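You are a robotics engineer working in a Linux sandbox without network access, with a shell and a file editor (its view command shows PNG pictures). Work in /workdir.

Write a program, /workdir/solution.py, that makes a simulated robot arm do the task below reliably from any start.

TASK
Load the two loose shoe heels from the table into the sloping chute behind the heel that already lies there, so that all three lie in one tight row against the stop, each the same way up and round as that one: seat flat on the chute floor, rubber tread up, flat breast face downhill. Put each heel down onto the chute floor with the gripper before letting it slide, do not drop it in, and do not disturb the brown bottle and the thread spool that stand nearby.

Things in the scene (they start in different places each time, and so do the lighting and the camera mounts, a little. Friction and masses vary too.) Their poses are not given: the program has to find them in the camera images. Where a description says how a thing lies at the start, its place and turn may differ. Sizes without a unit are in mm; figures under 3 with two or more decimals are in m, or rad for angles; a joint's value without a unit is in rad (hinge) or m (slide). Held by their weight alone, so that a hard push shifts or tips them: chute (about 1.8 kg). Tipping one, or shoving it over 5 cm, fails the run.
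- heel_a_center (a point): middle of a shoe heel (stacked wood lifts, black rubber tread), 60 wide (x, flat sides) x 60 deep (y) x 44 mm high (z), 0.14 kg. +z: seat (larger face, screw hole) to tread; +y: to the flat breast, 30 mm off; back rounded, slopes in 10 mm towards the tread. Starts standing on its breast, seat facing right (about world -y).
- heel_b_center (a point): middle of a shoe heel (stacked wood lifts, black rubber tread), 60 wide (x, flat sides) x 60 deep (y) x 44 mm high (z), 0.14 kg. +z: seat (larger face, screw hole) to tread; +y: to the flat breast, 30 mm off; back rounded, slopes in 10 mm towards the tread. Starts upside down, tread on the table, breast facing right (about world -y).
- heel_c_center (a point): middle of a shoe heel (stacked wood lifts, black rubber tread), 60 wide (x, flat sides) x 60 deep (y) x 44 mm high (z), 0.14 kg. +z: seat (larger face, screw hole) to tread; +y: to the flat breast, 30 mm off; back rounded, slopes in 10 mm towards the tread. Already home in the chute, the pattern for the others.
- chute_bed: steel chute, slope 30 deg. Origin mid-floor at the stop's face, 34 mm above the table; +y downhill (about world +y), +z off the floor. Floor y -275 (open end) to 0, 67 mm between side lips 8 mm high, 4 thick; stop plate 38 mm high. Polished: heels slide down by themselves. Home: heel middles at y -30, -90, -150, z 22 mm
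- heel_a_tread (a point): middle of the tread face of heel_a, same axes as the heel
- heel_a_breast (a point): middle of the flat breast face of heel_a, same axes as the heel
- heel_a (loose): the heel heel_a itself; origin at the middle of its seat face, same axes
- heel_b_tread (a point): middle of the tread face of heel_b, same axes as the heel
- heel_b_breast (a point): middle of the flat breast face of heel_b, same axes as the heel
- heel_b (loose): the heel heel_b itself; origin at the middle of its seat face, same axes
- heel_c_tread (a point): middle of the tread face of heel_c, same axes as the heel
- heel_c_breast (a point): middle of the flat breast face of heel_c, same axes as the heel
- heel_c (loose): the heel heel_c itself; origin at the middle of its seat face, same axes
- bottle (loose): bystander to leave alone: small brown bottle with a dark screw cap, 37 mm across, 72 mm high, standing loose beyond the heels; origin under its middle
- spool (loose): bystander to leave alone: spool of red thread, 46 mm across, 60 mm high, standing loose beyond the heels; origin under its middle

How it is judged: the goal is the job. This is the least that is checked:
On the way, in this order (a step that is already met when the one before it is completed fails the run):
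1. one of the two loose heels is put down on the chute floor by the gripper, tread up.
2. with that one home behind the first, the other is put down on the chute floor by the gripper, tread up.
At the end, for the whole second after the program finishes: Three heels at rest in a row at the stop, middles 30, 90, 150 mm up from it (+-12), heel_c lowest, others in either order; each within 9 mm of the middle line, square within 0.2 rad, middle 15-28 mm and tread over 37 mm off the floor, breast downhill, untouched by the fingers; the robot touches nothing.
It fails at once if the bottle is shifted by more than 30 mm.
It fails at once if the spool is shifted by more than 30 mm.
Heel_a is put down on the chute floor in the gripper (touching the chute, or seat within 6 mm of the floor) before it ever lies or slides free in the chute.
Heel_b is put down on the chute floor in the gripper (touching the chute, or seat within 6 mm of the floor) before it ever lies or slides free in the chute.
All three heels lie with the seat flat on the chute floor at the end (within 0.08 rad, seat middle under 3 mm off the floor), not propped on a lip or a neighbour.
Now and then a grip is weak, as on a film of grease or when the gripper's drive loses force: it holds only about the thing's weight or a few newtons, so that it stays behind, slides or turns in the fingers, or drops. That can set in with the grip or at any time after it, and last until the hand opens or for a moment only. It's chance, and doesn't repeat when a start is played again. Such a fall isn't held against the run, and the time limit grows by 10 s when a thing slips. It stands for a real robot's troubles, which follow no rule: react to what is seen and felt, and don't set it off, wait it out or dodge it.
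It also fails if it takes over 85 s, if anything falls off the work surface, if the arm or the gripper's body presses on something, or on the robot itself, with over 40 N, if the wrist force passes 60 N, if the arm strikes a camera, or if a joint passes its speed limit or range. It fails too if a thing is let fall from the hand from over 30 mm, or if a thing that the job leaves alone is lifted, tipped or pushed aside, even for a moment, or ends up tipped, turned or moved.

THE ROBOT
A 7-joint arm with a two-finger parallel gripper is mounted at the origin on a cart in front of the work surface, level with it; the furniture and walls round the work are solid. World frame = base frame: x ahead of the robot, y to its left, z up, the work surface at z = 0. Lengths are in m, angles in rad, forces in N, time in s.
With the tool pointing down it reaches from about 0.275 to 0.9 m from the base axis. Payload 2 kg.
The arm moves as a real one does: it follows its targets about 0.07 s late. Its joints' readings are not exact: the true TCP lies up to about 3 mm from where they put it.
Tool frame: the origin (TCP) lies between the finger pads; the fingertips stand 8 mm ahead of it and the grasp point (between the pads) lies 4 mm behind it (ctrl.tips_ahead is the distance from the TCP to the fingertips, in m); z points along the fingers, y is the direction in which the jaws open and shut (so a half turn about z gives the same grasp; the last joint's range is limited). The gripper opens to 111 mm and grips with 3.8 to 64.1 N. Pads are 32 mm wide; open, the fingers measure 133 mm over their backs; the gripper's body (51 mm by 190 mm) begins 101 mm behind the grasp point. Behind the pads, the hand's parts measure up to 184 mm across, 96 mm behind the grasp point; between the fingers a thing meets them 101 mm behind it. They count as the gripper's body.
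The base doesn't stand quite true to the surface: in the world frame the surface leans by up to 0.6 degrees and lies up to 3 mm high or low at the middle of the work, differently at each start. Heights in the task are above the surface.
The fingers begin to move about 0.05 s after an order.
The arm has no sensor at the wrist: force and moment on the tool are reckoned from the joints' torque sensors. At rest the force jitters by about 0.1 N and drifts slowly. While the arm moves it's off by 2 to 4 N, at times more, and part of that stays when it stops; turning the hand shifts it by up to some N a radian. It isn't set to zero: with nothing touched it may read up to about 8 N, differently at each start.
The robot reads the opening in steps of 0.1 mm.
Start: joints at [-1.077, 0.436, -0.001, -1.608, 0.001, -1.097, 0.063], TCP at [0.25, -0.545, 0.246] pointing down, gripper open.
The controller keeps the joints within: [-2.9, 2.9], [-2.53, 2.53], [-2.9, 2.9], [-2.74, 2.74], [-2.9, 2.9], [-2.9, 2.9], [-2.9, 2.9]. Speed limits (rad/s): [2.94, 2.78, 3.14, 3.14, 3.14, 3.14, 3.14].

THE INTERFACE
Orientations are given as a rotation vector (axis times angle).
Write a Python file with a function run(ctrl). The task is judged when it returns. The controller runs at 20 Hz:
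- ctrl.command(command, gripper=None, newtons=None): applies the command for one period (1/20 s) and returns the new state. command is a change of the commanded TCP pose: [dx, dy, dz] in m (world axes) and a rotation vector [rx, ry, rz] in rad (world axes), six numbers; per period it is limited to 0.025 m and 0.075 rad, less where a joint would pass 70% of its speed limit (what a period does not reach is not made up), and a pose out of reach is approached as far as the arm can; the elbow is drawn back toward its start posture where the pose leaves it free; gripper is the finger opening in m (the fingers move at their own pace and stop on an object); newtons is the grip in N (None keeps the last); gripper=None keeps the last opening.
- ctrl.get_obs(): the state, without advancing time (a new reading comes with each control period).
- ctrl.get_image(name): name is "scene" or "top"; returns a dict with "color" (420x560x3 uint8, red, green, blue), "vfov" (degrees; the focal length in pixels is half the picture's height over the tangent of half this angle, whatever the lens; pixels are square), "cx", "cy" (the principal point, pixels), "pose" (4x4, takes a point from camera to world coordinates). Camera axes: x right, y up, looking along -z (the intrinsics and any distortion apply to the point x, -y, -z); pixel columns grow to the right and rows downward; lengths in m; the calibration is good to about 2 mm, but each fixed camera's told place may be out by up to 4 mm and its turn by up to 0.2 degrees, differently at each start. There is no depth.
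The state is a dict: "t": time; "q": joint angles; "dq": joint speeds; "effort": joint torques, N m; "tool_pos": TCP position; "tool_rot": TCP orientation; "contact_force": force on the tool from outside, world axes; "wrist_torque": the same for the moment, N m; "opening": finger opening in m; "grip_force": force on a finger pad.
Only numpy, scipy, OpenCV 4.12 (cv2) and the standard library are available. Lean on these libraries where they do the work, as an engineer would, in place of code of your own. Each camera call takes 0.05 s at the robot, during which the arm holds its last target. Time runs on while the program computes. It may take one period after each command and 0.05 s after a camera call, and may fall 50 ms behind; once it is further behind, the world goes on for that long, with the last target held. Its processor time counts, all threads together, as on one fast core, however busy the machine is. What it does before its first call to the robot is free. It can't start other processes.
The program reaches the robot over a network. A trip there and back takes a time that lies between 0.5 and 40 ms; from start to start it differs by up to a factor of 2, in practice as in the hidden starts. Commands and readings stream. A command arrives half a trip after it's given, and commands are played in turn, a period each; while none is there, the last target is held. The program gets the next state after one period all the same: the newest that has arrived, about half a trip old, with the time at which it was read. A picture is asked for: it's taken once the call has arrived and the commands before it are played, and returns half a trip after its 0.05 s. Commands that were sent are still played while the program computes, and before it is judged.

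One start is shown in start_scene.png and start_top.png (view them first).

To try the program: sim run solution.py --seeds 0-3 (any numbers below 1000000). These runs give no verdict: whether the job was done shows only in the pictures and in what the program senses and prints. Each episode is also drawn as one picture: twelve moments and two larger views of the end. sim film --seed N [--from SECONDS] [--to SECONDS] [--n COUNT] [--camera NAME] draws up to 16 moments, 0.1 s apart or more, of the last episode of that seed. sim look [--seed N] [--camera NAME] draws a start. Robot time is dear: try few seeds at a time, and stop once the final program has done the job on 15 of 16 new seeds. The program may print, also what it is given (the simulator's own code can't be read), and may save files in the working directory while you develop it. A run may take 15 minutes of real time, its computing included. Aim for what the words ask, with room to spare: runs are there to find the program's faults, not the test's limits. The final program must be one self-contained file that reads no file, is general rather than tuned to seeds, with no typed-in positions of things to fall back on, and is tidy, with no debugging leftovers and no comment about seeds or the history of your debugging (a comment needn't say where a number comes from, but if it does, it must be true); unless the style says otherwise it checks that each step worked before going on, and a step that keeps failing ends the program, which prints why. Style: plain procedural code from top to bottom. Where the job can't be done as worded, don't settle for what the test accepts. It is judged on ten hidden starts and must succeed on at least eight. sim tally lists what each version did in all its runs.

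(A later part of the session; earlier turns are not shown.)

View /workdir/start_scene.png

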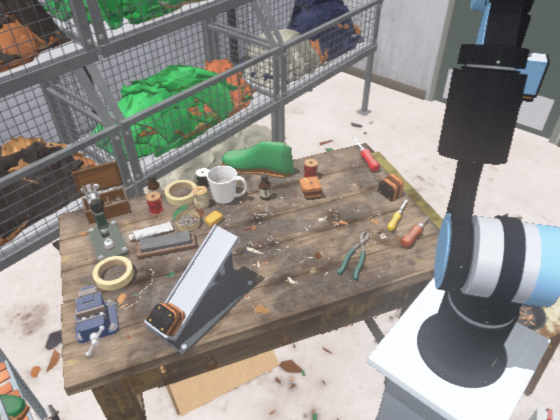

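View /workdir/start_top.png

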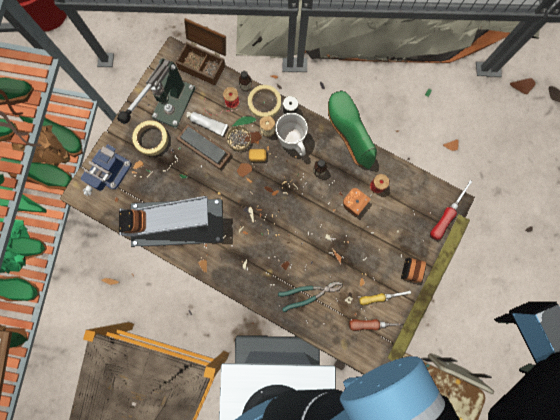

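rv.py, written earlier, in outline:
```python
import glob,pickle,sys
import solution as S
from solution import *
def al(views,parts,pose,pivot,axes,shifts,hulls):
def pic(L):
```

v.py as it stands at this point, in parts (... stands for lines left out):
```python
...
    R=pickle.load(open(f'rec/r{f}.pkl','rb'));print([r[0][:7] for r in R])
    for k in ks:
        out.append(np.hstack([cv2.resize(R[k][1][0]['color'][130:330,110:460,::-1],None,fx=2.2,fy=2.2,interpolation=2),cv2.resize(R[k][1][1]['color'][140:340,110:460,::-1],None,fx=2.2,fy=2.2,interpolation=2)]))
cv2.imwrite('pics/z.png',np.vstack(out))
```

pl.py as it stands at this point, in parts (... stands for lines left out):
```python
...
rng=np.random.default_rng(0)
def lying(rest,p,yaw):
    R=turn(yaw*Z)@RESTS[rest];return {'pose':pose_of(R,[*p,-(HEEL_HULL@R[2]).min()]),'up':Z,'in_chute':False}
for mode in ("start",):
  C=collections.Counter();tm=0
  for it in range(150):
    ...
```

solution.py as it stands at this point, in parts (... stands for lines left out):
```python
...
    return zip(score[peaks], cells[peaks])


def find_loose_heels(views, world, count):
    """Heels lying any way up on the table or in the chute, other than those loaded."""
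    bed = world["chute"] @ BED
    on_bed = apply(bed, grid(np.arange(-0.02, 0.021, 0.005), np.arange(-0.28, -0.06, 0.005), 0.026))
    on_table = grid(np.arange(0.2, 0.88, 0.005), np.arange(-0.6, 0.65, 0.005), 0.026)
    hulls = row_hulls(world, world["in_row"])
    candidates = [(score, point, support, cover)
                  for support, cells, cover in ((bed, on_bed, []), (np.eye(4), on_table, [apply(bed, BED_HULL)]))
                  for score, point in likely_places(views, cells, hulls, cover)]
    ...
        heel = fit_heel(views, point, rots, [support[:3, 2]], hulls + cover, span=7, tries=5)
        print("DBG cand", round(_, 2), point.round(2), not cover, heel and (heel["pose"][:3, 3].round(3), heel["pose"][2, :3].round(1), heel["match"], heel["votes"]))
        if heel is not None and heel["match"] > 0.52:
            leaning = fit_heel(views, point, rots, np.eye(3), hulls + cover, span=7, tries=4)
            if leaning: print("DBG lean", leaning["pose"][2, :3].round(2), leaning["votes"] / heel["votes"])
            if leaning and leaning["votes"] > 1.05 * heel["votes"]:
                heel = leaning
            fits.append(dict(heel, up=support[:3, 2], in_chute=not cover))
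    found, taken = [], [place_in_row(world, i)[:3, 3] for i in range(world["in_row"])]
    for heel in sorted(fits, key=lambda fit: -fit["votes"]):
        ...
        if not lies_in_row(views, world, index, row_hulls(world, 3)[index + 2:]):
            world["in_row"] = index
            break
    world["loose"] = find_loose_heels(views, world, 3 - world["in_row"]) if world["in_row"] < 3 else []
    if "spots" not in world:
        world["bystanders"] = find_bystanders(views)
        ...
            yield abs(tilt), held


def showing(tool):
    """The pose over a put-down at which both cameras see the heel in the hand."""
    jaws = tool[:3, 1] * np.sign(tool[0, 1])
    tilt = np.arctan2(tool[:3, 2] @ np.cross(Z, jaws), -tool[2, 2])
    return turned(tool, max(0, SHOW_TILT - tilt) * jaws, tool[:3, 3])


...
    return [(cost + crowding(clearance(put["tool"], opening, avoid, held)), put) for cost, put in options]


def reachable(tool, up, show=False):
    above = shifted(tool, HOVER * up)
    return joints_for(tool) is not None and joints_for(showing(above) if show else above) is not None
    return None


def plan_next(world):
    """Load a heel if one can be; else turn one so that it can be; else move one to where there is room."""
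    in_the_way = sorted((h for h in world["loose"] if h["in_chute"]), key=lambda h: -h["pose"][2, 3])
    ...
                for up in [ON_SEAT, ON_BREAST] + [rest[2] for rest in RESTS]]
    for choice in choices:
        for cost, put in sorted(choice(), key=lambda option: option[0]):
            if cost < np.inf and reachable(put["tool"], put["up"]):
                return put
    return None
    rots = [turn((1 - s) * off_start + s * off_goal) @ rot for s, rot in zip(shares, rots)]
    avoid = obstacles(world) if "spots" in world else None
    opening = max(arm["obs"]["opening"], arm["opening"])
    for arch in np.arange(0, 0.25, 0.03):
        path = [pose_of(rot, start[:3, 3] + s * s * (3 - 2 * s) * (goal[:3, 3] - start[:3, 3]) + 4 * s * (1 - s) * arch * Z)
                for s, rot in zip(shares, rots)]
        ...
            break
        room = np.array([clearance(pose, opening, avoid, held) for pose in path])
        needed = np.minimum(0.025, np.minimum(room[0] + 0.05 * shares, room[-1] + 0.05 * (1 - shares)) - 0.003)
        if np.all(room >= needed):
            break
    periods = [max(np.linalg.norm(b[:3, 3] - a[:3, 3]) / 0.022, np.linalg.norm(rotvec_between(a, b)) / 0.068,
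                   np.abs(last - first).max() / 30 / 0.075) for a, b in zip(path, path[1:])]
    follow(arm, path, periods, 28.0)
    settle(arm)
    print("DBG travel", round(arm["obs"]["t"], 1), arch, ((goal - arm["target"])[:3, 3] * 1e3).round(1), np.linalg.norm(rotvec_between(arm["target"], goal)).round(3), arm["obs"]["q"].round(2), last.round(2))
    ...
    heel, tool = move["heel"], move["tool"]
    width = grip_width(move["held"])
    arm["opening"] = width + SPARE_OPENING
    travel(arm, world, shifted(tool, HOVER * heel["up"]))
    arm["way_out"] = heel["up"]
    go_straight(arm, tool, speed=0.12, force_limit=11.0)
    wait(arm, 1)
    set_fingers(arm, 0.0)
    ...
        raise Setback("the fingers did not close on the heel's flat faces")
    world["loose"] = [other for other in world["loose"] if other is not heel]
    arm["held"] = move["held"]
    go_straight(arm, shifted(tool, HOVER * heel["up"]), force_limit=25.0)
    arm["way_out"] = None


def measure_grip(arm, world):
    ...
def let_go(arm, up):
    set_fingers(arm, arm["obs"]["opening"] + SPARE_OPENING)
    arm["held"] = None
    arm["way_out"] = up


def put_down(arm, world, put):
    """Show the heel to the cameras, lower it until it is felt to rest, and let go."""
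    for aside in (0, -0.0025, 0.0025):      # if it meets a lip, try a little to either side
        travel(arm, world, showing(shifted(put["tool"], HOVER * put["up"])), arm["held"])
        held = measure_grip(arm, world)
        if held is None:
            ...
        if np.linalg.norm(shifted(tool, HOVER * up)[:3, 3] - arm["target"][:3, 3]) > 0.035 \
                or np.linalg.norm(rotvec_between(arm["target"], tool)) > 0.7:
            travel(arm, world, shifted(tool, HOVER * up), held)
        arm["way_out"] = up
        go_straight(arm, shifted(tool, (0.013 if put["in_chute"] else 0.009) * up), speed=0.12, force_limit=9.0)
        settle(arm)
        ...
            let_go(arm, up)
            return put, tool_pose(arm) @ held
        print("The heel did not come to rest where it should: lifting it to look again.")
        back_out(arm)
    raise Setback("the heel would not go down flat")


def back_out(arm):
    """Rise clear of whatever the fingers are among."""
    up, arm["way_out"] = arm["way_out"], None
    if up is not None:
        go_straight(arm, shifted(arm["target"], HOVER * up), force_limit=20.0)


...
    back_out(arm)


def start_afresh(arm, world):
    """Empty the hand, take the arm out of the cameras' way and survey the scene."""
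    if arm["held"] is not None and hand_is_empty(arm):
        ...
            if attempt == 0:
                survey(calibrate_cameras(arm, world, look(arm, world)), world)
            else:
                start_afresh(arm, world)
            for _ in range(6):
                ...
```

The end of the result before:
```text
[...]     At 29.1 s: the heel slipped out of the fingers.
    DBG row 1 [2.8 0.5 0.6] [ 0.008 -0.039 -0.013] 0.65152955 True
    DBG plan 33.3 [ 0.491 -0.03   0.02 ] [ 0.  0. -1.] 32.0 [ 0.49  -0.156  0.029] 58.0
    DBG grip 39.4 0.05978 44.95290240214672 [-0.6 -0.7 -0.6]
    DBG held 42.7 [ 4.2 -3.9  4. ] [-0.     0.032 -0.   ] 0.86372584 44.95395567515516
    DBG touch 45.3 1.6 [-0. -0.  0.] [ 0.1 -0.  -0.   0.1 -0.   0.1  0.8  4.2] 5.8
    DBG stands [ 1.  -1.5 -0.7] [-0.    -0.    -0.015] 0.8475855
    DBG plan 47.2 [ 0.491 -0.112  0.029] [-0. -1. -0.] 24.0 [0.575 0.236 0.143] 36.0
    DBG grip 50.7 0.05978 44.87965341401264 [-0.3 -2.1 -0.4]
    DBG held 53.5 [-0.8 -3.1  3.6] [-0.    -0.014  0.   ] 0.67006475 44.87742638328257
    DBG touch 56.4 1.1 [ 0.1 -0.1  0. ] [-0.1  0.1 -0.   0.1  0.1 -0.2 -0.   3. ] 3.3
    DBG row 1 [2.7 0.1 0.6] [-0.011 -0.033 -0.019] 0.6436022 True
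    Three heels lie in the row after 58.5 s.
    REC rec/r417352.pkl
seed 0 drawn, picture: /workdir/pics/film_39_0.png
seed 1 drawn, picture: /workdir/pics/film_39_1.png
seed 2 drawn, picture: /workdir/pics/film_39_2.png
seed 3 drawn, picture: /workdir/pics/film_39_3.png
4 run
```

```bash
cd /workdir; sim film --seed 2 --from 44.8 --to 46.4 --n 6; cat > g7.py <<'E'
from rv import *
for k,n,vs,arm,w in replay('rec/r414028.pkl',('start_afresh',)):
    survey(vs,w);m=plan_next(w);print(m['tool'],m['heel']);av=obstacles(w,m['heel'])
    print([clearance(shifted(m['tool'],h*Z),.084,av) for h in np.arange(0,.2,.02)],joints_for(shifted(m['tool'],HOVER*Z)))
    av=obstacles(w);goal=shifted(m['tool'],HOVER*Z);start=arm['target'];first=arm['obs']['q'];last_=joints_for(goal);print(first)
    arm['opening']=.084
    def fo(arm,path,periods,fl):
        for p in path: print(p[:3,3],p[:3,2],round(clearance(p,.084,av),3))
        raise SystemExit
    S.follow=fo
    cv2.imwrite('pics/z.png',np.hstack([cv2.resize(v['raw'][130:330,110:460,::-1],None,fx=2.2,fy=2.2,interpolation=2) for v in vs]))
    travel(arm,w,goal)
E
python3 g7.py | grep -v DBG
```

View /workdir/pics/film_39_2.png

```text
picture: /workdir/pics/part_0_2.png
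[[ 0.724  0.557 -0.408  0.628]
 [ 0.444 -0.828 -0.343  0.036]
 [-0.529  0.067 -0.846  0.021]
 [ 0.     0.     0.     1.   ]] {'pose': array([[ 0.557, -0.086,  0.826,  0.618],
       [-0.828, -0.138,  0.544,  0.03 ],
       [ 0.067, -0.987, -0.148,  0.026],
       [ 0.   ,  0.   ,  0.   ,  1.   ]]), 'stereo': np.False_, 'votes': np.float32(359.02042), 'match': np.float32(0.9582234), 'up': array([0., 0., 1.]), 'in_chute': False}
[np.float64(0.0035211658187614524), np.float64(0.0012779128127869827), np.float64(0.009126625292922812), np.float64(0.009126625292922817), np.float64(0.009126625292922812), np.float64(0.009126625292922817), np.float64(0.009126625292922828), np.float64(0.005322746951124123), np.float64(0.008551343037050171), np.float64(0.023949772389919948)] [ 0.231  0.95   0.028 -1.233 -0.256 -1.48  -0.228]
[-0.928  0.489 -0.222 -1.557  0.116 -1.108 -1.597]
[ 0.25  -0.546  0.247] [ 0.001 -0.001 -1.   ] 0.316
[ 0.251 -0.545  0.277] [-0.016  0.011 -1.   ] 0.345
[ 0.255 -0.539  0.304] [-0.034  0.021 -0.999] 0.37
[ 0.26  -0.53   0.328] [-0.053  0.029 -0.998] 0.393
[ 0.268 -0.518  0.35 ] [-0.072  0.035 -0.997] 0.412
[ 0.278 -0.503  0.368] [-0.092  0.04  -0.995] 0.429
[ 0.289 -0.486  0.383] [-0.112  0.043 -0.993] 0.442
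[ 0.302 -0.466  0.396] [-0.132  0.044 -0.99 ] 0.452
[ 0.316 -0.444  0.406] [-0.153  0.043 -0.987] 0.443
[ 0.331 -0.421  0.413] [-0.174  0.041 -0.984] 0.432
[ 0.348 -0.395  0.418] [-0.194  0.037 -0.98 ] 0.419
[ 0.365 -0.369  0.42 ] [-0.214  0.03  -0.976] 0.406
[ 0.383 -0.341  0.42 ] [-0.234  0.023 -0.972] 0.392
[ 0.401 -0.313  0.418] [-0.253  0.013 -0.967] 0.378
[ 0.42  -0.284  0.413] [-0.272  0.002 -0.962] 0.365
[ 0.439 -0.255  0.406] [-0.29  -0.011 -0.957] 0.352
[ 0.458 -0.226  0.397] [-0.307 -0.025 -0.951] 0.323
[ 0.476 -0.197  0.386] [-0.323 -0.041 -0.945] 0.291
[ 0.495 -0.169  0.373] [-0.338 -0.058 -0.939] 0.26
[ 0.513 -0.141  0.358] [-0.352 -0.077 -0.933] 0.228
[ 0.53  -0.115  0.341] [-0.365 -0.097 -0.926] 0.197
[ 0.546 -0.09   0.322] [-0.376 -0.118 -0.919] 0.167
[ 0.561 -0.066  0.302] [-0.386 -0.14  -0.912] 0.134
[ 0.576 -0.044  0.28 ] [-0.394 -0.163 -0.904] 0.101
[ 0.588 -0.025  0.256] [-0.401 -0.187 -0.897] 0.069
[ 0.6   -0.007  0.231] [-0.407 -0.212 -0.889] 0.039
[0.609 0.008 0.204] [-0.41  -0.237 -0.881] 0.015
[0.617 0.02  0.177] [-0.412 -0.263 -0.872] 0.0
[0.623 0.029 0.147] [-0.412 -0.29  -0.864] 0.007
[0.626 0.034 0.117] [-0.411 -0.316 -0.855] 0.009
[0.628 0.036 0.086] [-0.408 -0.343 -0.846] 0.009
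[ WARN:0@1.169] global loadsave.cpp:1063 imwrite_ Unsupported depth image for selected encoder is fallbacked to CV_8U.
```

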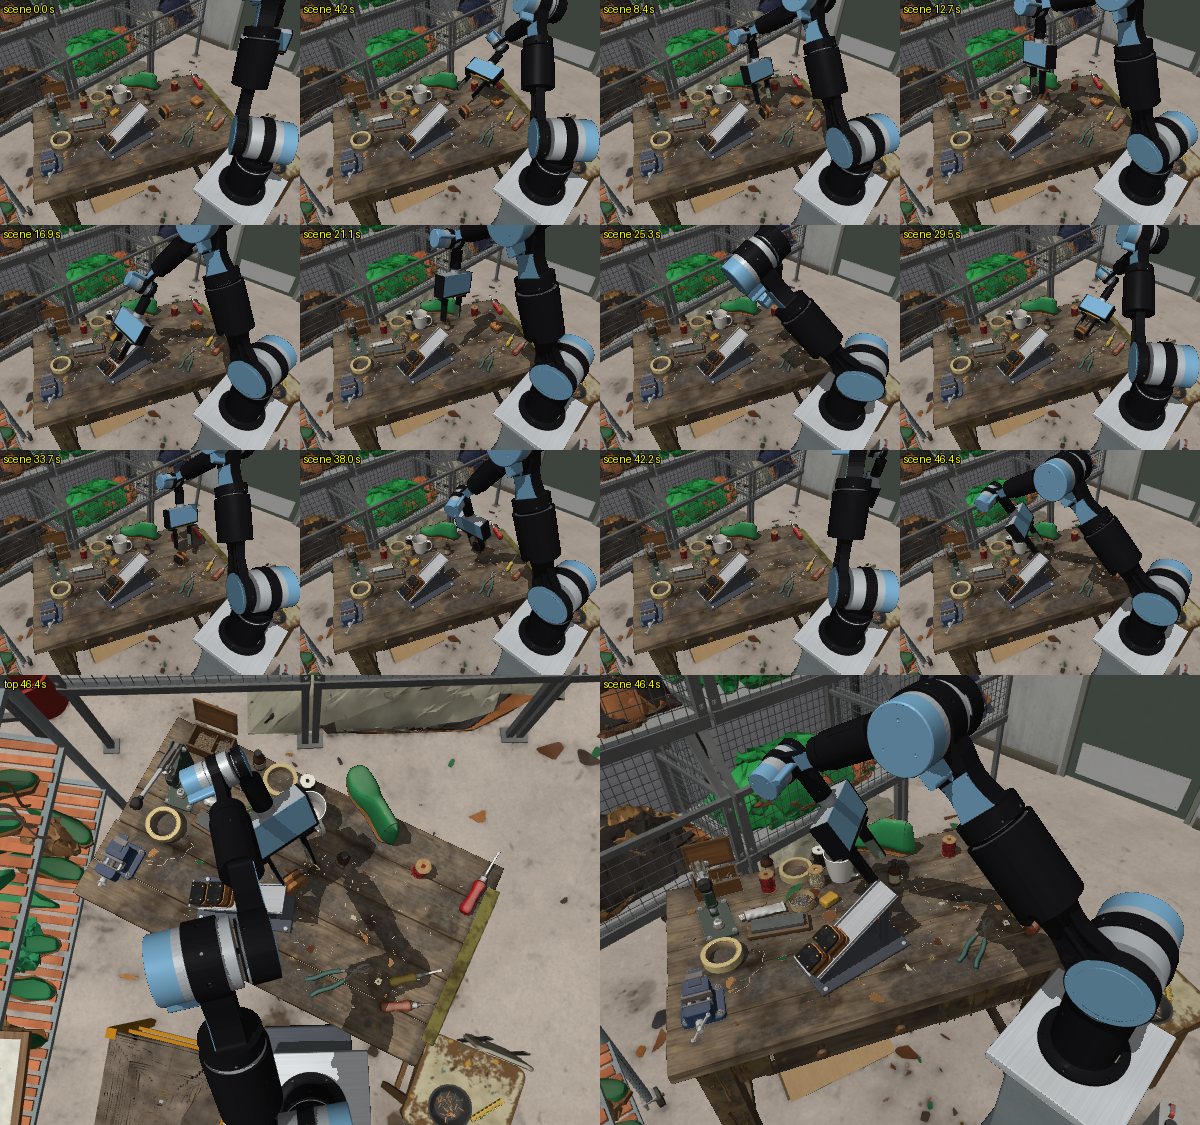

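```bash
cd /workdir; python3 - <<'E'
s=open('solution.py').read()
a=s.index('def reachable');b=s.index('def plan_next')
s=s[:a]+'''def way_in(tool, up, held, avoid):
    """(cost, offset) of the point from which a grip is best approached: above it or behind the hand."""
    opening, steps, ways = grip_width(held) + SPARE_OPENING, np.arange(0, 0.25, 0.02), []
    for direction, extra in ((up, 0), (-tool[:3, 2], 0.3)):
        rooms = np.array([clearance(shifted(tool, d * direction), opening, avoid, held if d > 0.05 else None)
                          for d in steps])
        distance = max(HOVER / (direction @ up), steps[rooms < 0.02].max(initial=0) + 0.02)
        ways.append((crowding(rooms.min()) + extra + 2 * distance, distance * direction))
        if rooms.min() > 0.02:
            break
    return min(ways, key=lambda way: way[0])


def reachable(*poses):
    return all(joints_for(pose) is not None for pose in poses)


def plan_move(world, heels, next_ups):
    """The best grip and put-down for one of the heels: into the chute if next_ups is None."""
    options = []
    for heel in heels:
        avoid = obstacles(world, without=heel)
        for next_up in next_ups or [ON_SEAT]:
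            for tilt, held in grips(heel, next_up, 0.013 if next_ups else 0.016):
                puts = table_put_downs(world, held, next_up, avoid) if next_ups else chute_put_downs(world, held, avoid)
                if puts:
                    tool = heel["pose"] @ np.linalg.inv(held)
                    cost, way = way_in(tool, heel["up"], held, avoid)
                    options += [(cost + 0.7 * tilt + more, heel, tool, way, held, put)
                                for more, put in puts if cost + more < np.inf]
    awkward = set()
    for _, heel, tool, way, held, put in sorted(options, key=lambda option: option[0]):
        moves = []
        for twist in (np.eye(4), pose_of(HALF_TURN, np.zeros(3))):
            start, end = tool @ twist, put["tool"] @ twist
            if start.tobytes() in awkward or not reachable(start, shifted(start, way)):
                awkward.add(start.tobytes())
            elif reachable(end, showing(end, put["up"])):
                moves.append({"heel": heel, "tool": start, "way": way, "held": twist @ held, "put": dict(put, tool=end),
                              "winding": max(abs(joints_for(pose)[6]) for pose in (start, end))})
        if moves:
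            return min(moves, key=lambda move: move["winding"])
    return None


'''+s[b:]
s=s.replace('''def showing(tool):''','''def showing(tool, up):''').replace('''return turned(tool, max(0, SHOW_TILT - tilt) * jaws, tool[:3, 3])''','''return shifted(turned(tool, max(0, SHOW_TILT - tilt) * jaws, tool[:3, 3]), HOVER * up)''')
s=s.replace('''reachable(put["tool"], put["up"]):''','''reachable(put["tool"], shifted(put["tool"], HOVER * put["up"])):''')
s=s.replace('''showing(shifted(put["tool"], HOVER * put["up"]))''','''showing(put["tool"], put["up"])''')
s=s.replace('''    back_out(arm)
    away = showing(arm["target"])
''','''    away = showing(arm["target"], put["up"])
    back_out(arm)
''')
s=s.replace('''    travel(arm, world, shifted(tool, HOVER * heel["up"]))
    arm["way_out"] = heel["up"]
''','''    travel(arm, world, shifted(tool, move["way"]))
    arm["way_out"] = move["way"]
''')
s=s.replace('''    go_straight(arm, shifted(tool, HOVER * heel["up"]), force_limit=25.0)
    arm["way_out"] = None
''','''    go_straight(arm, shifted(tool, move["way"]), force_limit=25.0)
    arm["way_out"] = None
''')
s=s.replace('''arm["way_out"] = up
''','''arm["way_out"] = HOVER * up
''')
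s=s.replace('''    up, arm["way_out"] = arm["way_out"], None
    if up is not None:
        go_straight(arm, shifted(arm["target"], HOVER * up), force_limit=20.0)''','''    way, arm["way_out"] = arm["way_out"], None
    if way is not None:
        go_straight(arm, shifted(arm["target"], way), force_limit=20.0)''')
s=s.replace('''        if np.all(room >= needed):
            break
''','''        if np.all(room >= needed):
            break
    else:
        raise Setback("there is no clear way for the hand")
''')
s=s.replace("np.arange(0, 0.25, 0.03)","np.arange(0, 0.31, 0.03)")
s=s.replace('''            leaning = fit_heel(views, point, rots, np.eye(3), hulls + cover, span=7, tries=4)
            if leaning: print("DBG lean", leaning["pose"][2, :3].round(2), leaning["votes"] / heel["votes"])
            if leaning and leaning["votes"] > 1.05 * heel["votes"]:
                heel = leaning
''','''            if may_lean and heel["stereo"]:
                leaning = fit_heel(views, point, rots, np.eye(3), hulls + cover, span=7, tries=4)
                if leaning is not None and leaning["votes"] > 1.05 * heel["votes"]:
                    heel = leaning
''')
s=s.replace("def find_loose_heels(views, world, count):","def find_loose_heels(views, world, may_lean):").replace('''    hulls = row_hulls(world, world["in_row"])
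    cand''','''    count, hulls = 3 - world["in_row"], row_hulls(world, world["in_row"])
    cand''').replace('''find_loose_heels(views, world, 3 - world["in_row"])''','''find_loose_heels(views, world, may_lean=known is not None)''')
open('solution.py','w').write(s)
E
export OMP_NUM_THREADS=1; python3 g7.py 2>&1| grep -v DBG | tail -22;  sed -i 's/for mode in ("start",)/for mode in ("start","any")/' pl.py; python3 pl.py; sed -n '/^def find_chute/,$p' solution.py
```

```text
[ WARN:0@1.592] global loadsave.cpp:1063 imwrite_ Unsupported depth image for selected encoder is fallbacked to CV_8U.
[[ 0.698  0.567 -0.436  0.631]
 [ 0.481 -0.823 -0.301  0.04 ]
 [-0.53   0.    -0.848  0.024]
 [ 0.     0.     0.     1.   ]] {'pose': array([[ 0.567,  0.   ,  0.823,  0.621],
       [-0.823,  0.   ,  0.567,  0.033],
       [ 0.   , -1.   ,  0.   ,  0.026],
       [ 0.   ,  0.   ,  0.   ,  1.   ]]), 'stereo': np.False_, 'votes': np.float32(336.31094), 'match': np.float32(0.9935714), 'up': array([0., 0., 1.]), 'in_chute': False}
[np.float64(0.005818664438129836), np.float64(0.009459342809441783), np.float64(0.013294960004802604), np.float64(0.013294960004802604), np.float64(0.013294960004802597), np.float64(0.013294960004802604), np.float64(0.010042221909580115), np.float64(0.004860321907009792), np.float64(0.016235193465009522), np.float64(0.03181768761161378)] [ 0.203  0.959  0.053 -1.192 -0.23  -1.524 -0.285]
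[-0.928  0.489 -0.222 -1.557  0.116 -1.108 -1.597]
Traceback (most recent call last):
  File "/workdir/g7.py", line 12, in <module>
    travel(arm,w,goal)
    ~~~~~~^^^^^^^^^^^^
  File "/workdir/solution.py", line 811, in travel
    raise Setback("there is no clear way for the hand")
solution.Setback: there is no clear way for the hand
5 [(array([ 0.45, -0.26]), array([ 0., -1.,  0.]), array([ 0.9, -0.3])), (array([ 0.54, -0.24]), array([ 0.,  0., -1.]), array([ 0.6, -0.8]))]
5 [(array([ 0.51, -0.28]), array([ 0., -1.,  0.]), array([ 0.5, -0.9])), (array([ 0.49, -0.18]), array([ 0.,  0., -1.]), array([ 0.8, -0.6]))]
5 [(array([ 0.52, -0.34]), array([ 0., -1.,  0.]), array([ 0.6, -0.8])), (array([ 0.48, -0.05]), array([ 0.,  0., -1.]), array([ 1., -0.]))]
5 [(array([ 0.55, -0.06]), array([ 0., -1.,  0.]), array([ 0.8, -0.6])), (array([ 0.5 , -0.26]), array([ 0.,  0., -1.]), array([1. , 0.1]))]
start Counter({3: 137, 4: 9, 5: 4}) 0.583399772644043
any Counter({2: 65, 1: 45, 3: 31, 4: 9}) 0.6353564262390137
def find_chute(views, near, hulls):
    """The chute's pose, searched for everywhere or refined from a pose near it."""
    steel = [ramp(-v["red"] - 0.5 * v["yellow"], 0.1, 0.1) for v in views]
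    shiny = [s * ramp(v["color"][..., 2], 1.3, 0.5) for s, v in zip(steel, views)]
    if near is None:
        along = np.linspace(-0.265, -0.075, 5)
        floor = block((-0.025, 0, 0.025), along, [0])
        beside = np.r_[block((-0.05, 0.05), along, [0]), block(np.linspace(-0.03, 0.03, 5), [-0.29], [0])]
        signs = np.r_[np.ones(len(floor)), -np.ones(len(beside))]
        cells = grid(np.arange(0.3, 0.8, 0.01), np.arange(0, 0.65, 0.01), 0).reshape(-1, 1, 3)
        best = -np.inf
        for yaw in np.radians(np.arange(-36, 37, 4)):
            points = cells + apply(BED, np.r_[floor, beside]) @ turn(yaw * Z).T
            scores = sum(sample(v, cv2.blur(s, (3, 3)), points) for v, s in zip(views, shiny)) @ signs
            if scores.max() > best:
                best, near = scores.max(), pose_of(turn(yaw * Z), cells[scores.argmax(), 0])
        if best < len(floor):
            raise Setback("the chute was not found")
    pivot, span = apply(near, BED_MIDDLE), 8
    hulls = hulls + [apply(near @ BED, block((-0.04, 0.04), (-0.065, 0.008), (0, 0.046)))]
    poses = [turned(near, yaw * Z, pivot) for yaw in np.radians(np.arange(-4, 5))]
    scores, shifts = np.zeros(len(poses)), np.zeros((len(poses), 2, 2))
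    for i, view in enumerate(views):
        corner, size = window_round(view, apply(near, CHUTE_CLOUD), 6)
        wide = corner - span, size + 2 * span
        votes = cv2.merge([steel[i] - shiny[i] - 0.5, 2 * shiny[i] - 1, 4 * shiny[i] - 1, steel[i] - 0.5])
        votes = crop(votes, wide) * uncovered(view, wide, hulls)[..., None]
        for k, pose in enumerate(poses):
            match = cv2.matchTemplate(votes, paint(view, (corner, size), chute_parts, pose, fine=2), cv2.TM_CCORR)
            _, score, _, where = cv2.minMaxLoc(match)
            scores[k] += score
            shifts[k, i] = np.array(where) - span
    pose, shifts = align(views, chute_parts, poses[scores.argmax()], pivot, [Z], shifts[scores.argmax()], hulls)
    return shifted(pose, triangulate(views, pivot, shifts) - pivot)


def find_bystanders(views):
    """Points on the bottle and the spool, each found by its colours at known heights."""
    top, scene = views
    dark = [ramp(-v["color"].max(2), -0.85, 0.3) * ramp(v["red"], -0.25, 0.1) for v in views]
    grey = [d * ramp(-v["red"] - v["yellow"], 0.03, 0.2) for v, d in zip(views, dark)]
    brown = dark[1] * ramp(scene["red"], 0.13, 0.15)
    pale = [ramp(v["color"][..., 0], 1.4, 0.3) * ramp(v["yellow"], 0.1, 0.1) for v in views]
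    thread = ramp(scene["red"] - scene["yellow"], 0.4, 0.2)
    label = ramp(-np.abs(scene["red"] + 0.08), -0.07, 0.08)
    things = {"bottle": (0.0185, 0.072, [(top, grey[0], 0.07, 5), (scene, grey[1], 0.066, 5), (top, dark[0], 0.045, 13),
                                         (scene, brown, 0.048, 5), (scene, label, 0.018, 5)]),
              "spool": (0.023, 0.06, [(top, pale[0], 0.06, 13), (scene, pale[1], 0.06, 9), (scene, thread, 0.02, 11)])}
    cells = grid(np.arange(0.35, 0.8, 0.003), np.arange(-0.55, 0.2, 0.003), 0)
    cloud = []
    for name, (radius, height, marks) in things.items():
        score = np.prod([sample(view, cv2.blur(mark, (size, size)), cells + z * Z) + 0.02
                         for view, mark, z, size in marks], 0) ** (1 / len(marks))
        if score.max() < 0.25:
            raise Setback(f"the {name} was not found")
        print("DBG", name, score.max(), score[np.linalg.norm(cells - cells.reshape(-1, 3)[score.argmax()], axis=2) > 0.03].max())
        x, y, _ = cells.reshape(-1, 3)[score.argmax()]
        cloud.append(prism(circle(radius, x, y), np.linspace(0.01, height, 5)))
    return np.concatenate(cloud)


def find_spots(top, heels):
    """Places within easy reach where the bench is bare, but for flat scraps and the heels."""
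    cell = 0.004
    cells = grid(np.arange(0.25, 0.8, cell), np.arange(-0.55, 0.2, cell), 0)
    odd = (np.abs(top["red"]) > 0.17) | (np.abs(top["yellow"]) > 0.2) | (top["color"][..., 2] > 1.7)
    whole = np.zeros(2, int), np.array(odd.shape[::-1])
    odd = odd * uncovered(top, whole, [apply(heel["pose"], 1.15 * HEEL_HULL) for heel in heels])
    _, labels, stats, _ = cv2.connectedComponentsWithStats((sample(top, odd, cells) > 0.5).astype(np.uint8))
    bare = (labels == 0) | (stats[labels, cv2.CC_STAT_AREA] * cell ** 2 < 8e-4)
    room = cv2.distanceTransform(np.pad(bare, 1).astype(np.uint8), cv2.DIST_L2, 5)[1:-1, 1:-1] * cell
    good = (room > 0.07) & (np.abs(np.linalg.norm(cells, axis=2) - 0.54) < 0.07)
    return cells[::10, ::10][good[::10, ::10]]


def heel_votes(views, pose, shifts, hulls):
    """For each camera: the pixels' votes for this heel, how many are in sight, and how many it covers."""
    rows = []
    for view, shift in zip(views, shifts):
        corner, size = window_round(view, apply(pose, HEEL_HULL), 3)
        window = corner + np.rint(shift).astype(int), size
        cover = paint(view, window, heel_parts, pose, shift)
        in_sight = cover * unhidden(view, window, hulls, pose[:3, 3])[..., None]
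        rows.append(((in_sight * crop(view["heel"], window)).sum(), in_sight.sum(), cover.sum()))
    return np.array(rows).T


def fit_heel(views, point, rots, axes, hulls, span, tries):
    """The best heel near a point, starting from the likeliest of the given orientations, or None."""
    scores, starts = 0, []
    for view in views:
        half = int(0.05 * view["focal"] / np.linalg.norm(point - view["eye"])) + 1
        corner, size = np.rint(project(view, point)).astype(int) - half, np.full(2, 2 * half)
        wide = corner - span, size + 2 * span
        votes = crop(view["heel"], wide) * unhidden(view, wide, hulls, point)[..., None]
        slid = np.lib.stride_tricks.sliding_window_view(votes, (*size, 4)).reshape((2 * span + 1) ** 2, -1)
        drawn = np.array([paint(view, (corner, size), heel_parts, pose_of(r, point), fine=1).ravel() for r in rots])
        match = drawn @ slid.T
        scores = scores + match.max(1)
        starts.append(np.c_[np.divmod(match.argmax(1), 2 * span + 1)[::-1]] - span)
    best, most = None, 0
    for k in np.argsort(-scores)[:tries]:
        if scores[k] <= 0:
            break
        pose, shifts = align(views, heel_parts, pose_of(rots[k], point), point, axes, [s[k] for s in starts], hulls)
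        votes, in_sight, covered = heel_votes(views, pose, shifts, hulls)
        usable = in_sight > 0.3 * covered
        middle = triangulate(views, point, shifts, usable)
        miss = [np.linalg.norm(project(v, middle) - project(v, point) - s) for v, s in zip(views, shifts)]
        agreed = (votes > 0.25 * in_sight) & (np.array(miss) < 2.5)
        if usable.any() and agreed[usable].all() and votes.sum() > max(most, 0.45 * in_sight.sum()):
            most = votes.sum()
            best = {"pose": pose_of(pose[:3, :3], middle), "stereo": usable.all(),
                    "votes": most, "match": most / in_sight.sum()}
    return best


def row_hulls(world, count):
    """The stop and the first heels of the row."""
    return [apply(world["chute"] @ BED, STOP)] + [apply(place_in_row(world, i), HEEL_HULL) for i in range(count)]


def lies_in_row(views, world, index, hulls):
    """Whether a heel lies flat and square at this place in the row."""
    place = place_in_row(world, index)
    point, rot = place[:3, 3], place[:3, :3]
    others = [hull for i, hull in enumerate(row_hulls(world, world["in_row"])) if i != index + 1]
    heel = fit_heel(views, point, [rot], rot.T, others + hulls, span=3, tries=1)
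    if heel is None:
        return False
    offset, twist = relative(place, heel["pose"][:3, 3]), rotvec_between(place, heel["pose"]) @ rot
    print("DBG row", index, (offset * 1e3).round(1), twist.round(3), heel["match"], heel["stereo"])
    return bool(np.all(np.abs(offset) < (0.007, 0.009, 0.005)) and np.all(np.abs(twist) < (0.13, 0.09, 0.19)))


def likely_places(views, cells, known, cover):
    """(score, point) wherever wood and rubber show in both cameras, or in one if the other's view is covered."""
    whole = np.zeros(2, int), np.array(views[0]["wood"].shape[::-1])
    woods, amounts = [], []
    for view in views:
        new, hidden = uncovered(view, whole, known), 1 - uncovered(view, whole, cover)
        woods.append(sample(view, cv2.blur(view["wood"] * new, (19, 19)), cells))
        amounts.append(woods[-1] + sample(view, cv2.blur(0.5 * view["rubber"] * new + 0.35 * hidden, (19, 19)), cells))
    score = np.minimum(*amounts) + 0.5 * np.maximum(*woods)
    peaks = (score == cv2.dilate(score, np.ones((11, 11)))) & (score > 0.5) & (np.maximum(*woods) > 0.2)
    return zip(score[peaks], cells[peaks])


def find_loose_heels(views, world, may_lean):
    """Heels lying any way up on the table or in the chute, other than those loaded."""
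    bed = world["chute"] @ BED
    on_bed = apply(bed, grid(np.arange(-0.02, 0.021, 0.005), np.arange(-0.28, -0.06, 0.005), 0.026))
    on_table = grid(np.arange(0.2, 0.88, 0.005), np.arange(-0.6, 0.65, 0.005), 0.026)
    count, hulls = 3 - world["in_row"], row_hulls(world, world["in_row"])
    candidates = [(score, point, support, cover)
                  for support, cells, cover in ((bed, on_bed, []), (np.eye(4), on_table, [apply(bed, BED_HULL)]))
                  for score, point in likely_places(views, cells, hulls, cover)]
    fits = []
    for _, point, support, cover in sorted(candidates, key=lambda c: -c[0])[:count + 5]:
        rots = [support[:3, :3] @ turn(a * Z) @ rest for rest in RESTS for a in FULL_TURN]
        heel = fit_heel(views, point, rots, [support[:3, 2]], hulls + cover, span=7, tries=5)
        print("DBG cand", round(_, 2), point.round(2), not cover, heel and (heel["pose"][:3, 3].round(3), heel["pose"][2, :3].round(1), heel["match"], heel["votes"]))
        if heel is not None and heel["match"] > 0.52:
            if may_lean and heel["stereo"]:
                leaning = fit_heel(views, point, rots, np.eye(3), hulls + cover, span=7, tries=4)
                if leaning is not None and leaning["votes"] > 1.05 * heel["votes"]:
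                    heel = leaning
            fits.append(dict(heel, up=support[:3, 2], in_chute=not cover))
    found, taken = [], [place_in_row(world, i)[:3, 3] for i in range(world["in_row"])]
    for heel in sorted(fits, key=lambda fit: -fit["votes"]):
        if np.linalg.norm(heel["pose"][:3, 3] - taken, axis=1).min() > 0.04:
            found.append(heel)
            taken.append(heel["pose"][:3, 3])
    if len(found) < count:
        raise Setback(f"only {len(found)} of {count} loose heels could be found")
    return found[:count]


def survey(views, world):
    """Find everything. Only heels that the gripper has put down count as loaded."""
    known = world["chute"] if "spots" in world else None
    world["chute"] = find_chute(views, known, [] if known is None else row_hulls(world, 3))
    if known is None and not lies_in_row(views, world, 0, []):
        raise Setback("the first heel was not seen at the stop")
    for index in range(1, world["in_row"]):
        # A fallen heel may lie behind this one and hide part of it.
        if not lies_in_row(views, world, index, row_hulls(world, 3)[index + 2:]):
            world["in_row"] = index
            break
    world["loose"] = find_loose_heels(views, world, may_lean=known is not None) if world["in_row"] < 3 else []
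    if "spots" not in world:
        world["bystanders"] = find_bystanders(views)
        world["table"] = np.mean([apply(heel["pose"], HEEL_HULL)[:, 2].min() for heel in world["loose"]])
        world["spots"] = find_spots(views[0], world["loose"]) + world["table"] * Z


# ---------------------------------------------------------------- planning

def grip_width(held):
    return 2 * HEEL_HALF @ np.abs(held[1, :3])


def tip_height(held, up):
    """How far the fingertips are above the face the heel rests on; up is in the heel's axes."""
    tips = relative(held, block((-PAD_HALF_WIDTH, PAD_HALF_WIDTH), [0], [TIPS_AHEAD]))
    return (tips @ up).min() - (HEEL_HULL @ up).min()


def grips(heel, next_up, next_room):
    """Ways to hold a heel (its pose in the hand) that suit both how it lies and how it is to lie."""
    up = heel["up"] @ heel["pose"][:3, :3]
    for jaws in (X, Z):
        if abs(jaws @ up) > 0.4 or abs(jaws @ next_up) > 0.1:
            continue
        for tilt in np.radians(np.arange(-56, 57, 8)):
            pointing = turn(tilt * jaws) @ unit((up @ jaws) * jaws - up)
            held = pose_of([np.cross(jaws, pointing), jaws, pointing], -0.004 * Z)
            for direction, room in ((up, 0.016 if heel["in_chute"] else 0.013), (next_up, next_room)):
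                held = shifted(held, -held[:3, :3] @ direction * max(0, room - tip_height(held, direction)))
            yield abs(tilt), held


def showing(tool, up):
    """The pose over a put-down at which both cameras see the heel in the hand."""
< truncated lines 248-340 >
..._next(world):
    """Load a heel if one can be; else turn one so that it can be; else move one to where there is room."""
    in_the_way = sorted((h for h in world["loose"] if h["in_chute"]), key=lambda h: -h["pose"][2, 3])
    heels = in_the_way[:1] or world["loose"]
    move = plan_move(world, heels, None) if len(in_the_way) < 2 else None
    move = move or plan_move(world, heels, [ON_SEAT, ON_BREAST]) or plan_move(world, heels, [r[2] for r in RESTS])
    if move is None:
        raise Setback("no loose heel can be gripped without touching something else")
    return move


def plan_put_down(world, held, planned):
    """Where to put down a heel that sits so in the hand: as planned if it still can be."""
    avoid = obstacles(world)
    choices = [lambda: chute_put_downs(world, held, avoid)] * planned["in_chute"]
    choices += [lambda up=up: table_put_downs(world, held, up, avoid)
                for up in [ON_SEAT, ON_BREAST] + [rest[2] for rest in RESTS]]
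    for choice in choices:
        for cost, put in sorted(choice(), key=lambda option: option[0]):
            if cost < np.inf and reachable(put["tool"], shifted(put["tool"], HOVER * put["up"])):
                return put
    return None


# ---------------------------------------------------------------- moving

def tool_pose(arm):
    return pose_of(turn(arm["obs"]["tool_rot"]), arm["obs"]["tool_pos"])


def command(arm, pose):
    """One control period towards a pose."""
    change = np.r_[pose[:3, 3] - arm["target"][:3, 3], rotvec_between(arm["target"], pose)]
    arm["obs"] = arm["ctrl"].command(change, arm["opening"], GRIP_FORCE)
    arm["target"] = pose


def wait(arm, periods):
    for _ in range(periods):
        command(arm, arm["target"])


def settle(arm):
    """Wait until the arm stands still, and reckon further moves from where it really is."""
    wait(arm, 2)
    still = 0
    for _ in range(16):
        before = arm["obs"]["tool_pos"]
        wait(arm, 1)
        still = still + 1 if np.linalg.norm(arm["obs"]["tool_pos"] - before) < 3e-4 else 0
        if still == 2:
            break
    arm["target"] = tool_pose(arm)


def hand_is_empty(arm):
    return arm["obs"]["opening"] < 0.012


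def follow(arm, path, periods, force_limit):
    """Run smoothly along a path of poses, given the periods each leg needs at full speed."""
    clock = np.r_[0, np.cumsum(periods)] + 1e-9 * np.arange(len(path))
    count = int(np.ceil(clock[-1]))
    easing = np.hanning(min(11, 6 + count))[1:-1]
    speeds = np.convolve(np.full(count, clock[-1] / count), easing / easing.sum())
    force, holding, done, k = arm["obs"]["contact_force"], arm["opening"] == 0, [arm["target"]], 0
    while k < len(speeds):
        leg = np.interp(speeds[:k + 1].sum(), clock, np.arange(len(path)))
        i = min(int(leg), len(path) - 2)
        start, end, part = path[i], path[i + 1], leg - i
        done.append(pose_of(turn(part * rotvec_between(start, end)) @ start[:3, :3],
                            start[:3, 3] + part * (end[:3, 3] - start[:3, 3])))
        command(arm, done[-1])
        k += 1
        if np.linalg.norm(arm["obs"]["contact_force"] - force) > force_limit:
            for pose in done[-2:-7:-1]:
                command(arm, pose)
            raise Setback("the hand ran into something")
        if holding and hand_is_empty(arm) and k < count:
            speeds, count = np.convolve(np.full(k, clock[-1] / count), easing / easing.sum()), k
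    if holding and hand_is_empty(arm):
        raise Setback("the heel slipped out of the fingers")


def go_straight(arm, goal, speed=0.2, force_limit=14.0):
    start = arm["target"]
    periods = max(np.linalg.norm(goal[:3, 3] - start[:3, 3]) / (speed / 20),
                  np.linalg.norm(rotvec_between(start, goal)) / 0.05)
    follow(arm, [start, goal], [periods], force_limit)


def travel(arm, world, goal, held=None):
    """Move in an arch high enough to clear everything, turning the hand as the joints would."""
    start, first, last = arm["target"], arm["obs"]["q"], joints_for(goal)
    if last is None:
        raise Setback("a pose is out of easy reach")
    shares = np.linspace(0, 1, 31)
    rots = [forward(first + s * (last - first))[0][:3, :3] for s in shares]
    off_start, off_goal = rotvec_between(rots[0], start), rotvec_between(rots[-1], goal)
    rots = [turn((1 - s) * off_start + s * off_goal) @ rot for s, rot in zip(shares, rots)]
    avoid = obstacles(world) if "spots" in world else None
    opening = max(arm["obs"]["opening"], arm["opening"])
    for arch in np.arange(0, 0.31, 0.03):
        path = [pose_of(rot, start[:3, 3] + s * s * (3 - 2 * s) * (goal[:3, 3] - start[:3, 3]) + 4 * s * (1 - s) * arch * Z)
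                for s, rot in zip(shares, rots)]
        if avoid is None:
            break
        room = np.array([clearance(pose, opening, avoid, held) for pose in path])
        needed = np.minimum(0.025, np.minimum(room[0] + 0.05 * shares, room[-1] + 0.05 * (1 - shares)) - 0.003)
        if np.all(room >= needed):
            break
    else:
        raise Setback("there is no clear way for the hand")
    periods = [max(np.linalg.norm(b[:3, 3] - a[:3, 3]) / 0.022, np.linalg.norm(rotvec_between(a, b)) / 0.068,
                   np.abs(last - first).max() / 30 / 0.075) for a, b in zip(path, path[1:])]
    follow(arm, path, periods, 28.0)
    settle(arm)
    print("DBG travel", round(arm["obs"]["t"], 1), arch, ((goal - arm["target"])[:3, 3] * 1e3).round(1), np.linalg.norm(rotvec_between(arm["target"], goal)).round(3), arm["obs"]["q"].round(2), last.round(2))
    if np.linalg.norm(goal[:3, 3] - arm["target"][:3, 3]) > 0.006 or np.linalg.norm(rotvec_between(arm["target"], goal)) > 0.03:
        go_straight(arm, goal)
        settle(arm)


def set_fingers(arm, opening):
    """Open or close, and wait until the fingers have stopped."""
    arm["opening"] = opening
    wait(arm, 3)
    for _ in range(25):
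        before = arm["obs"]["opening"]
        wait(arm, 1)
        if abs(arm["obs"]["opening"] - before) < 3e-4:
            break


def touch_down(arm, goal, up, depth, step=0.0004):
    """Creep along -up towards a pose. The height above it at which something was felt, or None."""
    height = (arm["obs"]["tool_pos"] - goal[:3, 3]) @ up
    pushes = [arm["obs"]["contact_force"] @ up] * 4
    while height > -depth:
        aside = goal[:3, 3] + height * up - arm["obs"]["tool_pos"]
        command(arm, shifted(arm["target"], 0.15 * aside - step * up))
        height = (arm["obs"]["tool_pos"] - goal[:3, 3]) @ up
        pushes.append(arm["obs"]["contact_force"] @ up)
        unloaded = np.median(pushes[-10:-2])
        if hand_is_empty(arm):
            raise Setback("the heel slipped out of the fingers")
        if pushes[-1] - unloaded > 2.2:
            command(arm, shifted(arm["target"], step * up))
            wait(arm, 2)
            print("DBG touch", round(arm["obs"]["t"], 1), round(height * 1e3, 1), (aside * 1e3).round(1), (np.array(pushes[-8:]) - unloaded).round(1), round(arm["obs"]["contact_force"] @ up - unloaded, 1))
            if arm["obs"]["contact_force"] @ up - unloaded > 1.2:
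                return height
    return None


# ---------------------------------------------------------------- the steps of the job

def pick(arm, world, move):
    heel, tool = move["heel"], move["tool"]
    width = grip_width(move["held"])
    arm["opening"] = width + SPARE_OPENING
    travel(arm, world, shifted(tool, move["way"]))
    arm["way_out"] = move["way"]
    go_straight(arm, tool, speed=0.12, force_limit=11.0)
    wait(arm, 1)
    set_fingers(arm, 0.0)
    print("DBG grip", round(arm["obs"]["t"], 1), arm["obs"]["opening"], arm["obs"]["grip_force"], ((tool - tool_pose(arm))[:3, 3] * 1e3).round(1))
    if abs(arm["obs"]["opening"] - width) > 0.004:
        set_fingers(arm, width + SPARE_OPENING)
        raise Setback("the fingers did not close on the heel's flat faces")
    world["loose"] = [other for other in world["loose"] if other is not heel]
    arm["held"] = move["held"]
    go_straight(arm, shifted(tool, move["way"]), force_limit=25.0)
    arm["way_out"] = None


def measure_grip(arm, world):
    """How the heel sits in the hand, or None if it cannot be made out."""
    views = look(arm, world)
    tool = tool_pose(arm)
    expected, jaws = tool @ arm["held"], tool[:3, 1]
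    hulls = hand_hulls(tool, arm["obs"]["opening"])[:4]
    heel = fit_heel(views, expected[:3, 3], [turn(a * jaws) @ expected[:3, :3] for a in FULL_TURN], [jaws],
                    hulls, span=12, tries=3)
    if heel is None or not heel["stereo"]:
        return None
    held = np.linalg.inv(tool) @ heel["pose"]
    print("DBG held", round(arm["obs"]["t"], 1), ((held - arm["held"])[:3, 3] * 1e3).round(1), rotvec_between(arm["held"], held).round(3), heel["match"], arm["obs"]["grip_force"])
    return held if abs(held[1, 3]) < 0.01 else None


def let_go(arm, up):
    set_fingers(arm, arm["obs"]["opening"] + SPARE_OPENING)
    arm["held"] = None
    arm["way_out"] = HOVER * up


def put_down(arm, world, put):
    """Show the heel to the cameras, lower it until it is felt to rest, and let go."""
    for aside in (0, -0.0025, 0.0025):      # if it meets a lip, try a little to either side
        travel(arm, world, showing(put["tool"], put["up"]), arm["held"])
        held = measure_grip(arm, world)
        if held is None:
            raise Setback("the heel could not be made out in the hand")
        arm["held"], put = held, plan_put_down(world, held, put)
        if put is None:
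            raise Setback("the heel has turned awkwardly in the hand")
        tool, up = shifted(put["tool"], aside * world["chute"][:3, 0]), put["up"]
        if np.linalg.norm(shifted(tool, HOVER * up)[:3, 3] - arm["target"][:3, 3]) > 0.035 \
                or np.linalg.norm(rotvec_between(arm["target"], tool)) > 0.7:
            travel(arm, world, shifted(tool, HOVER * up), held)
        arm["way_out"] = HOVER * up
        go_straight(arm, shifted(tool, (0.013 if put["in_chute"] else 0.009) * up), speed=0.12, force_limit=9.0)
        settle(arm)
        height = touch_down(arm, tool, up, 0.005 if put["in_chute"] else 0.008)
        if height is not None and (height < 0.004 or not put["in_chute"]):
            let_go(arm, up)
            return put, tool_pose(arm) @ held
        print("The heel did not come to rest where it should: lifting it to look again.")
        back_out(arm)
    raise Setback("the heel would not go down flat")


def back_out(arm):
    """Rise clear of whatever the fingers are among."""
    way, arm["way_out"] = arm["way_out"], None
    if way is not None:
        go_straight(arm, shifted(arm["target"], way), force_limit=20.0)


def check_put_down(arm, world, put, pose):
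    """Draw the hand back and see that the heel lies as it should."""
    away = showing(arm["target"], put["up"])
    back_out(arm)
    travel(arm, world, shifted(away, 0.01 * put["up"] - 0.04 * away[:3, 2]))
    views = look(arm, world)
    hulls = hand_hulls(tool_pose(arm), arm["obs"]["opening"])[:4]
    if put["in_chute"]:
        world["in_row"] += 1
        if not all(lies_in_row(views, world, i, hulls) for i in range(1, world["in_row"])):
            raise Setback("the heel did not slide home flat and square")
        return
    heel = fit_heel(views, pose[:3, 3], [pose[:3, :3]], [Z], hulls, span=3, tries=1)
    if heel is None or heel["match"] < 0.65:
        raise Setback("the heel does not stand as it was put down")
    print("DBG stands", ((heel["pose"] - pose)[:3, 3] * 1e3).round(1), rotvec_between(pose, heel["pose"]).round(3), heel["match"])
    world["loose"].append(dict(heel, up=Z, in_chute=False))


def empty_hand(arm, world):
    """Feel the way down to a free spot with a heel that is held no one knows how, and leave it there."""
    spot = world["spots"][spot_costs(world, obstacles(world)).argmin()]
    jaws = np.copysign(1, arm["target"][0, 1]) * X
    tool = pose_of(np.c_[np.cross(jaws, -Z), jaws, -Z], spot + 0.012 * Z)
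    travel(arm, world, shifted(tool, 0.12 * Z), arm["held"])
    go_straight(arm, shifted(tool, 0.085 * Z))
    settle(arm)
    touch_down(arm, tool, Z, 0.0, step=0.0006)
    let_go(arm, Z)
    back_out(arm)


def start_afresh(arm, world):
    """Empty the hand, take the arm out of the cameras' way and survey the scene."""
    if arm["held"] is not None and hand_is_empty(arm):
        arm["held"], arm["opening"] = None, 0.02
    settle(arm)
    back_out(arm)
    if arm["held"] is not None:
        empty_hand(arm, world)
    go_straight(arm, shifted(arm["target"], 0.03 * Z), force_limit=20.0)
    q = REST_JOINTS.copy()
    q[6] = np.clip(arm["obs"]["q"][6], -1.5, 1.5)
    travel(arm, world, forward(q)[0])
    views = look(arm, world)
    if not world["calibrated"]:
        views = calibrate_cameras(arm, world, views)
    survey(views, world)


def calibrate_cameras(arm, world, views):
    """Show the hand to the cameras above the table, and return the views corrected."""
    lean = turn(np.radians(72) * X) @ np.array([-Y, -X, -Z]).T
    travel(arm, world, pose_of(lean, [0.54, -0.11, 0.17]))
    calibrate(look(arm, world), tool_pose(arm))
    world["calibrated"] = True
    print("DBG calib", [c["offset"].round(2) for c in world["cameras"].values()])
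    return [dict(view, centre=view["centre"] + view["camera"]["offset"]) for view in views]


def run(ctrl):
    arm = {"ctrl": ctrl, "obs": ctrl.get_obs(), "opening": 0.09, "held": None, "way_out": None}
    arm["target"] = tool_pose(arm)
    world = {"cameras": {name: {"offset": np.zeros(2)} for name in ("top", "scene")},
             "calibrated": False, "in_row": 1, "loose": []}
    setbacks = []
    for attempt in range(6):
        try:
            if attempt == 0:
                survey(calibrate_cameras(arm, world, look(arm, world)), world)
            else:
                start_afresh(arm, world)
            for _ in range(6):
                if world["in_row"] == 3:
                    print(f"Three heels lie in the row after {arm['obs']['t']:.1f} s.")
                    return
                move = plan_next(world)
                print("DBG plan", round(arm["obs"]["t"], 1), move["heel"]["pose"][:3, 3].round(3), move["heel"]["pose"][2, :3].round(2), np.degrees(angle_between(move["tool"][:3, 2], -Z)).round(), move["put"]["tool"][:3, 3].round(3), np.degrees(angle_between(move["put"]["tool"][:3, 2], -Z)).round())
                pick(arm, world, move)
                put, pose = put_down(arm, world, move["put"])
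                check_put_down(arm, world, put, pose)
            raise Setback("moving the heels about has not got them into the chute")
        except Setback as setback:
            print(f"At {arm['obs']['t']:.1f} s: {setback}.")
            setbacks.append(str(setback))
            if setbacks.count(setbacks[-1]) == 4:
                break
    print(f"Giving up: {setbacks[-1]}.")
```

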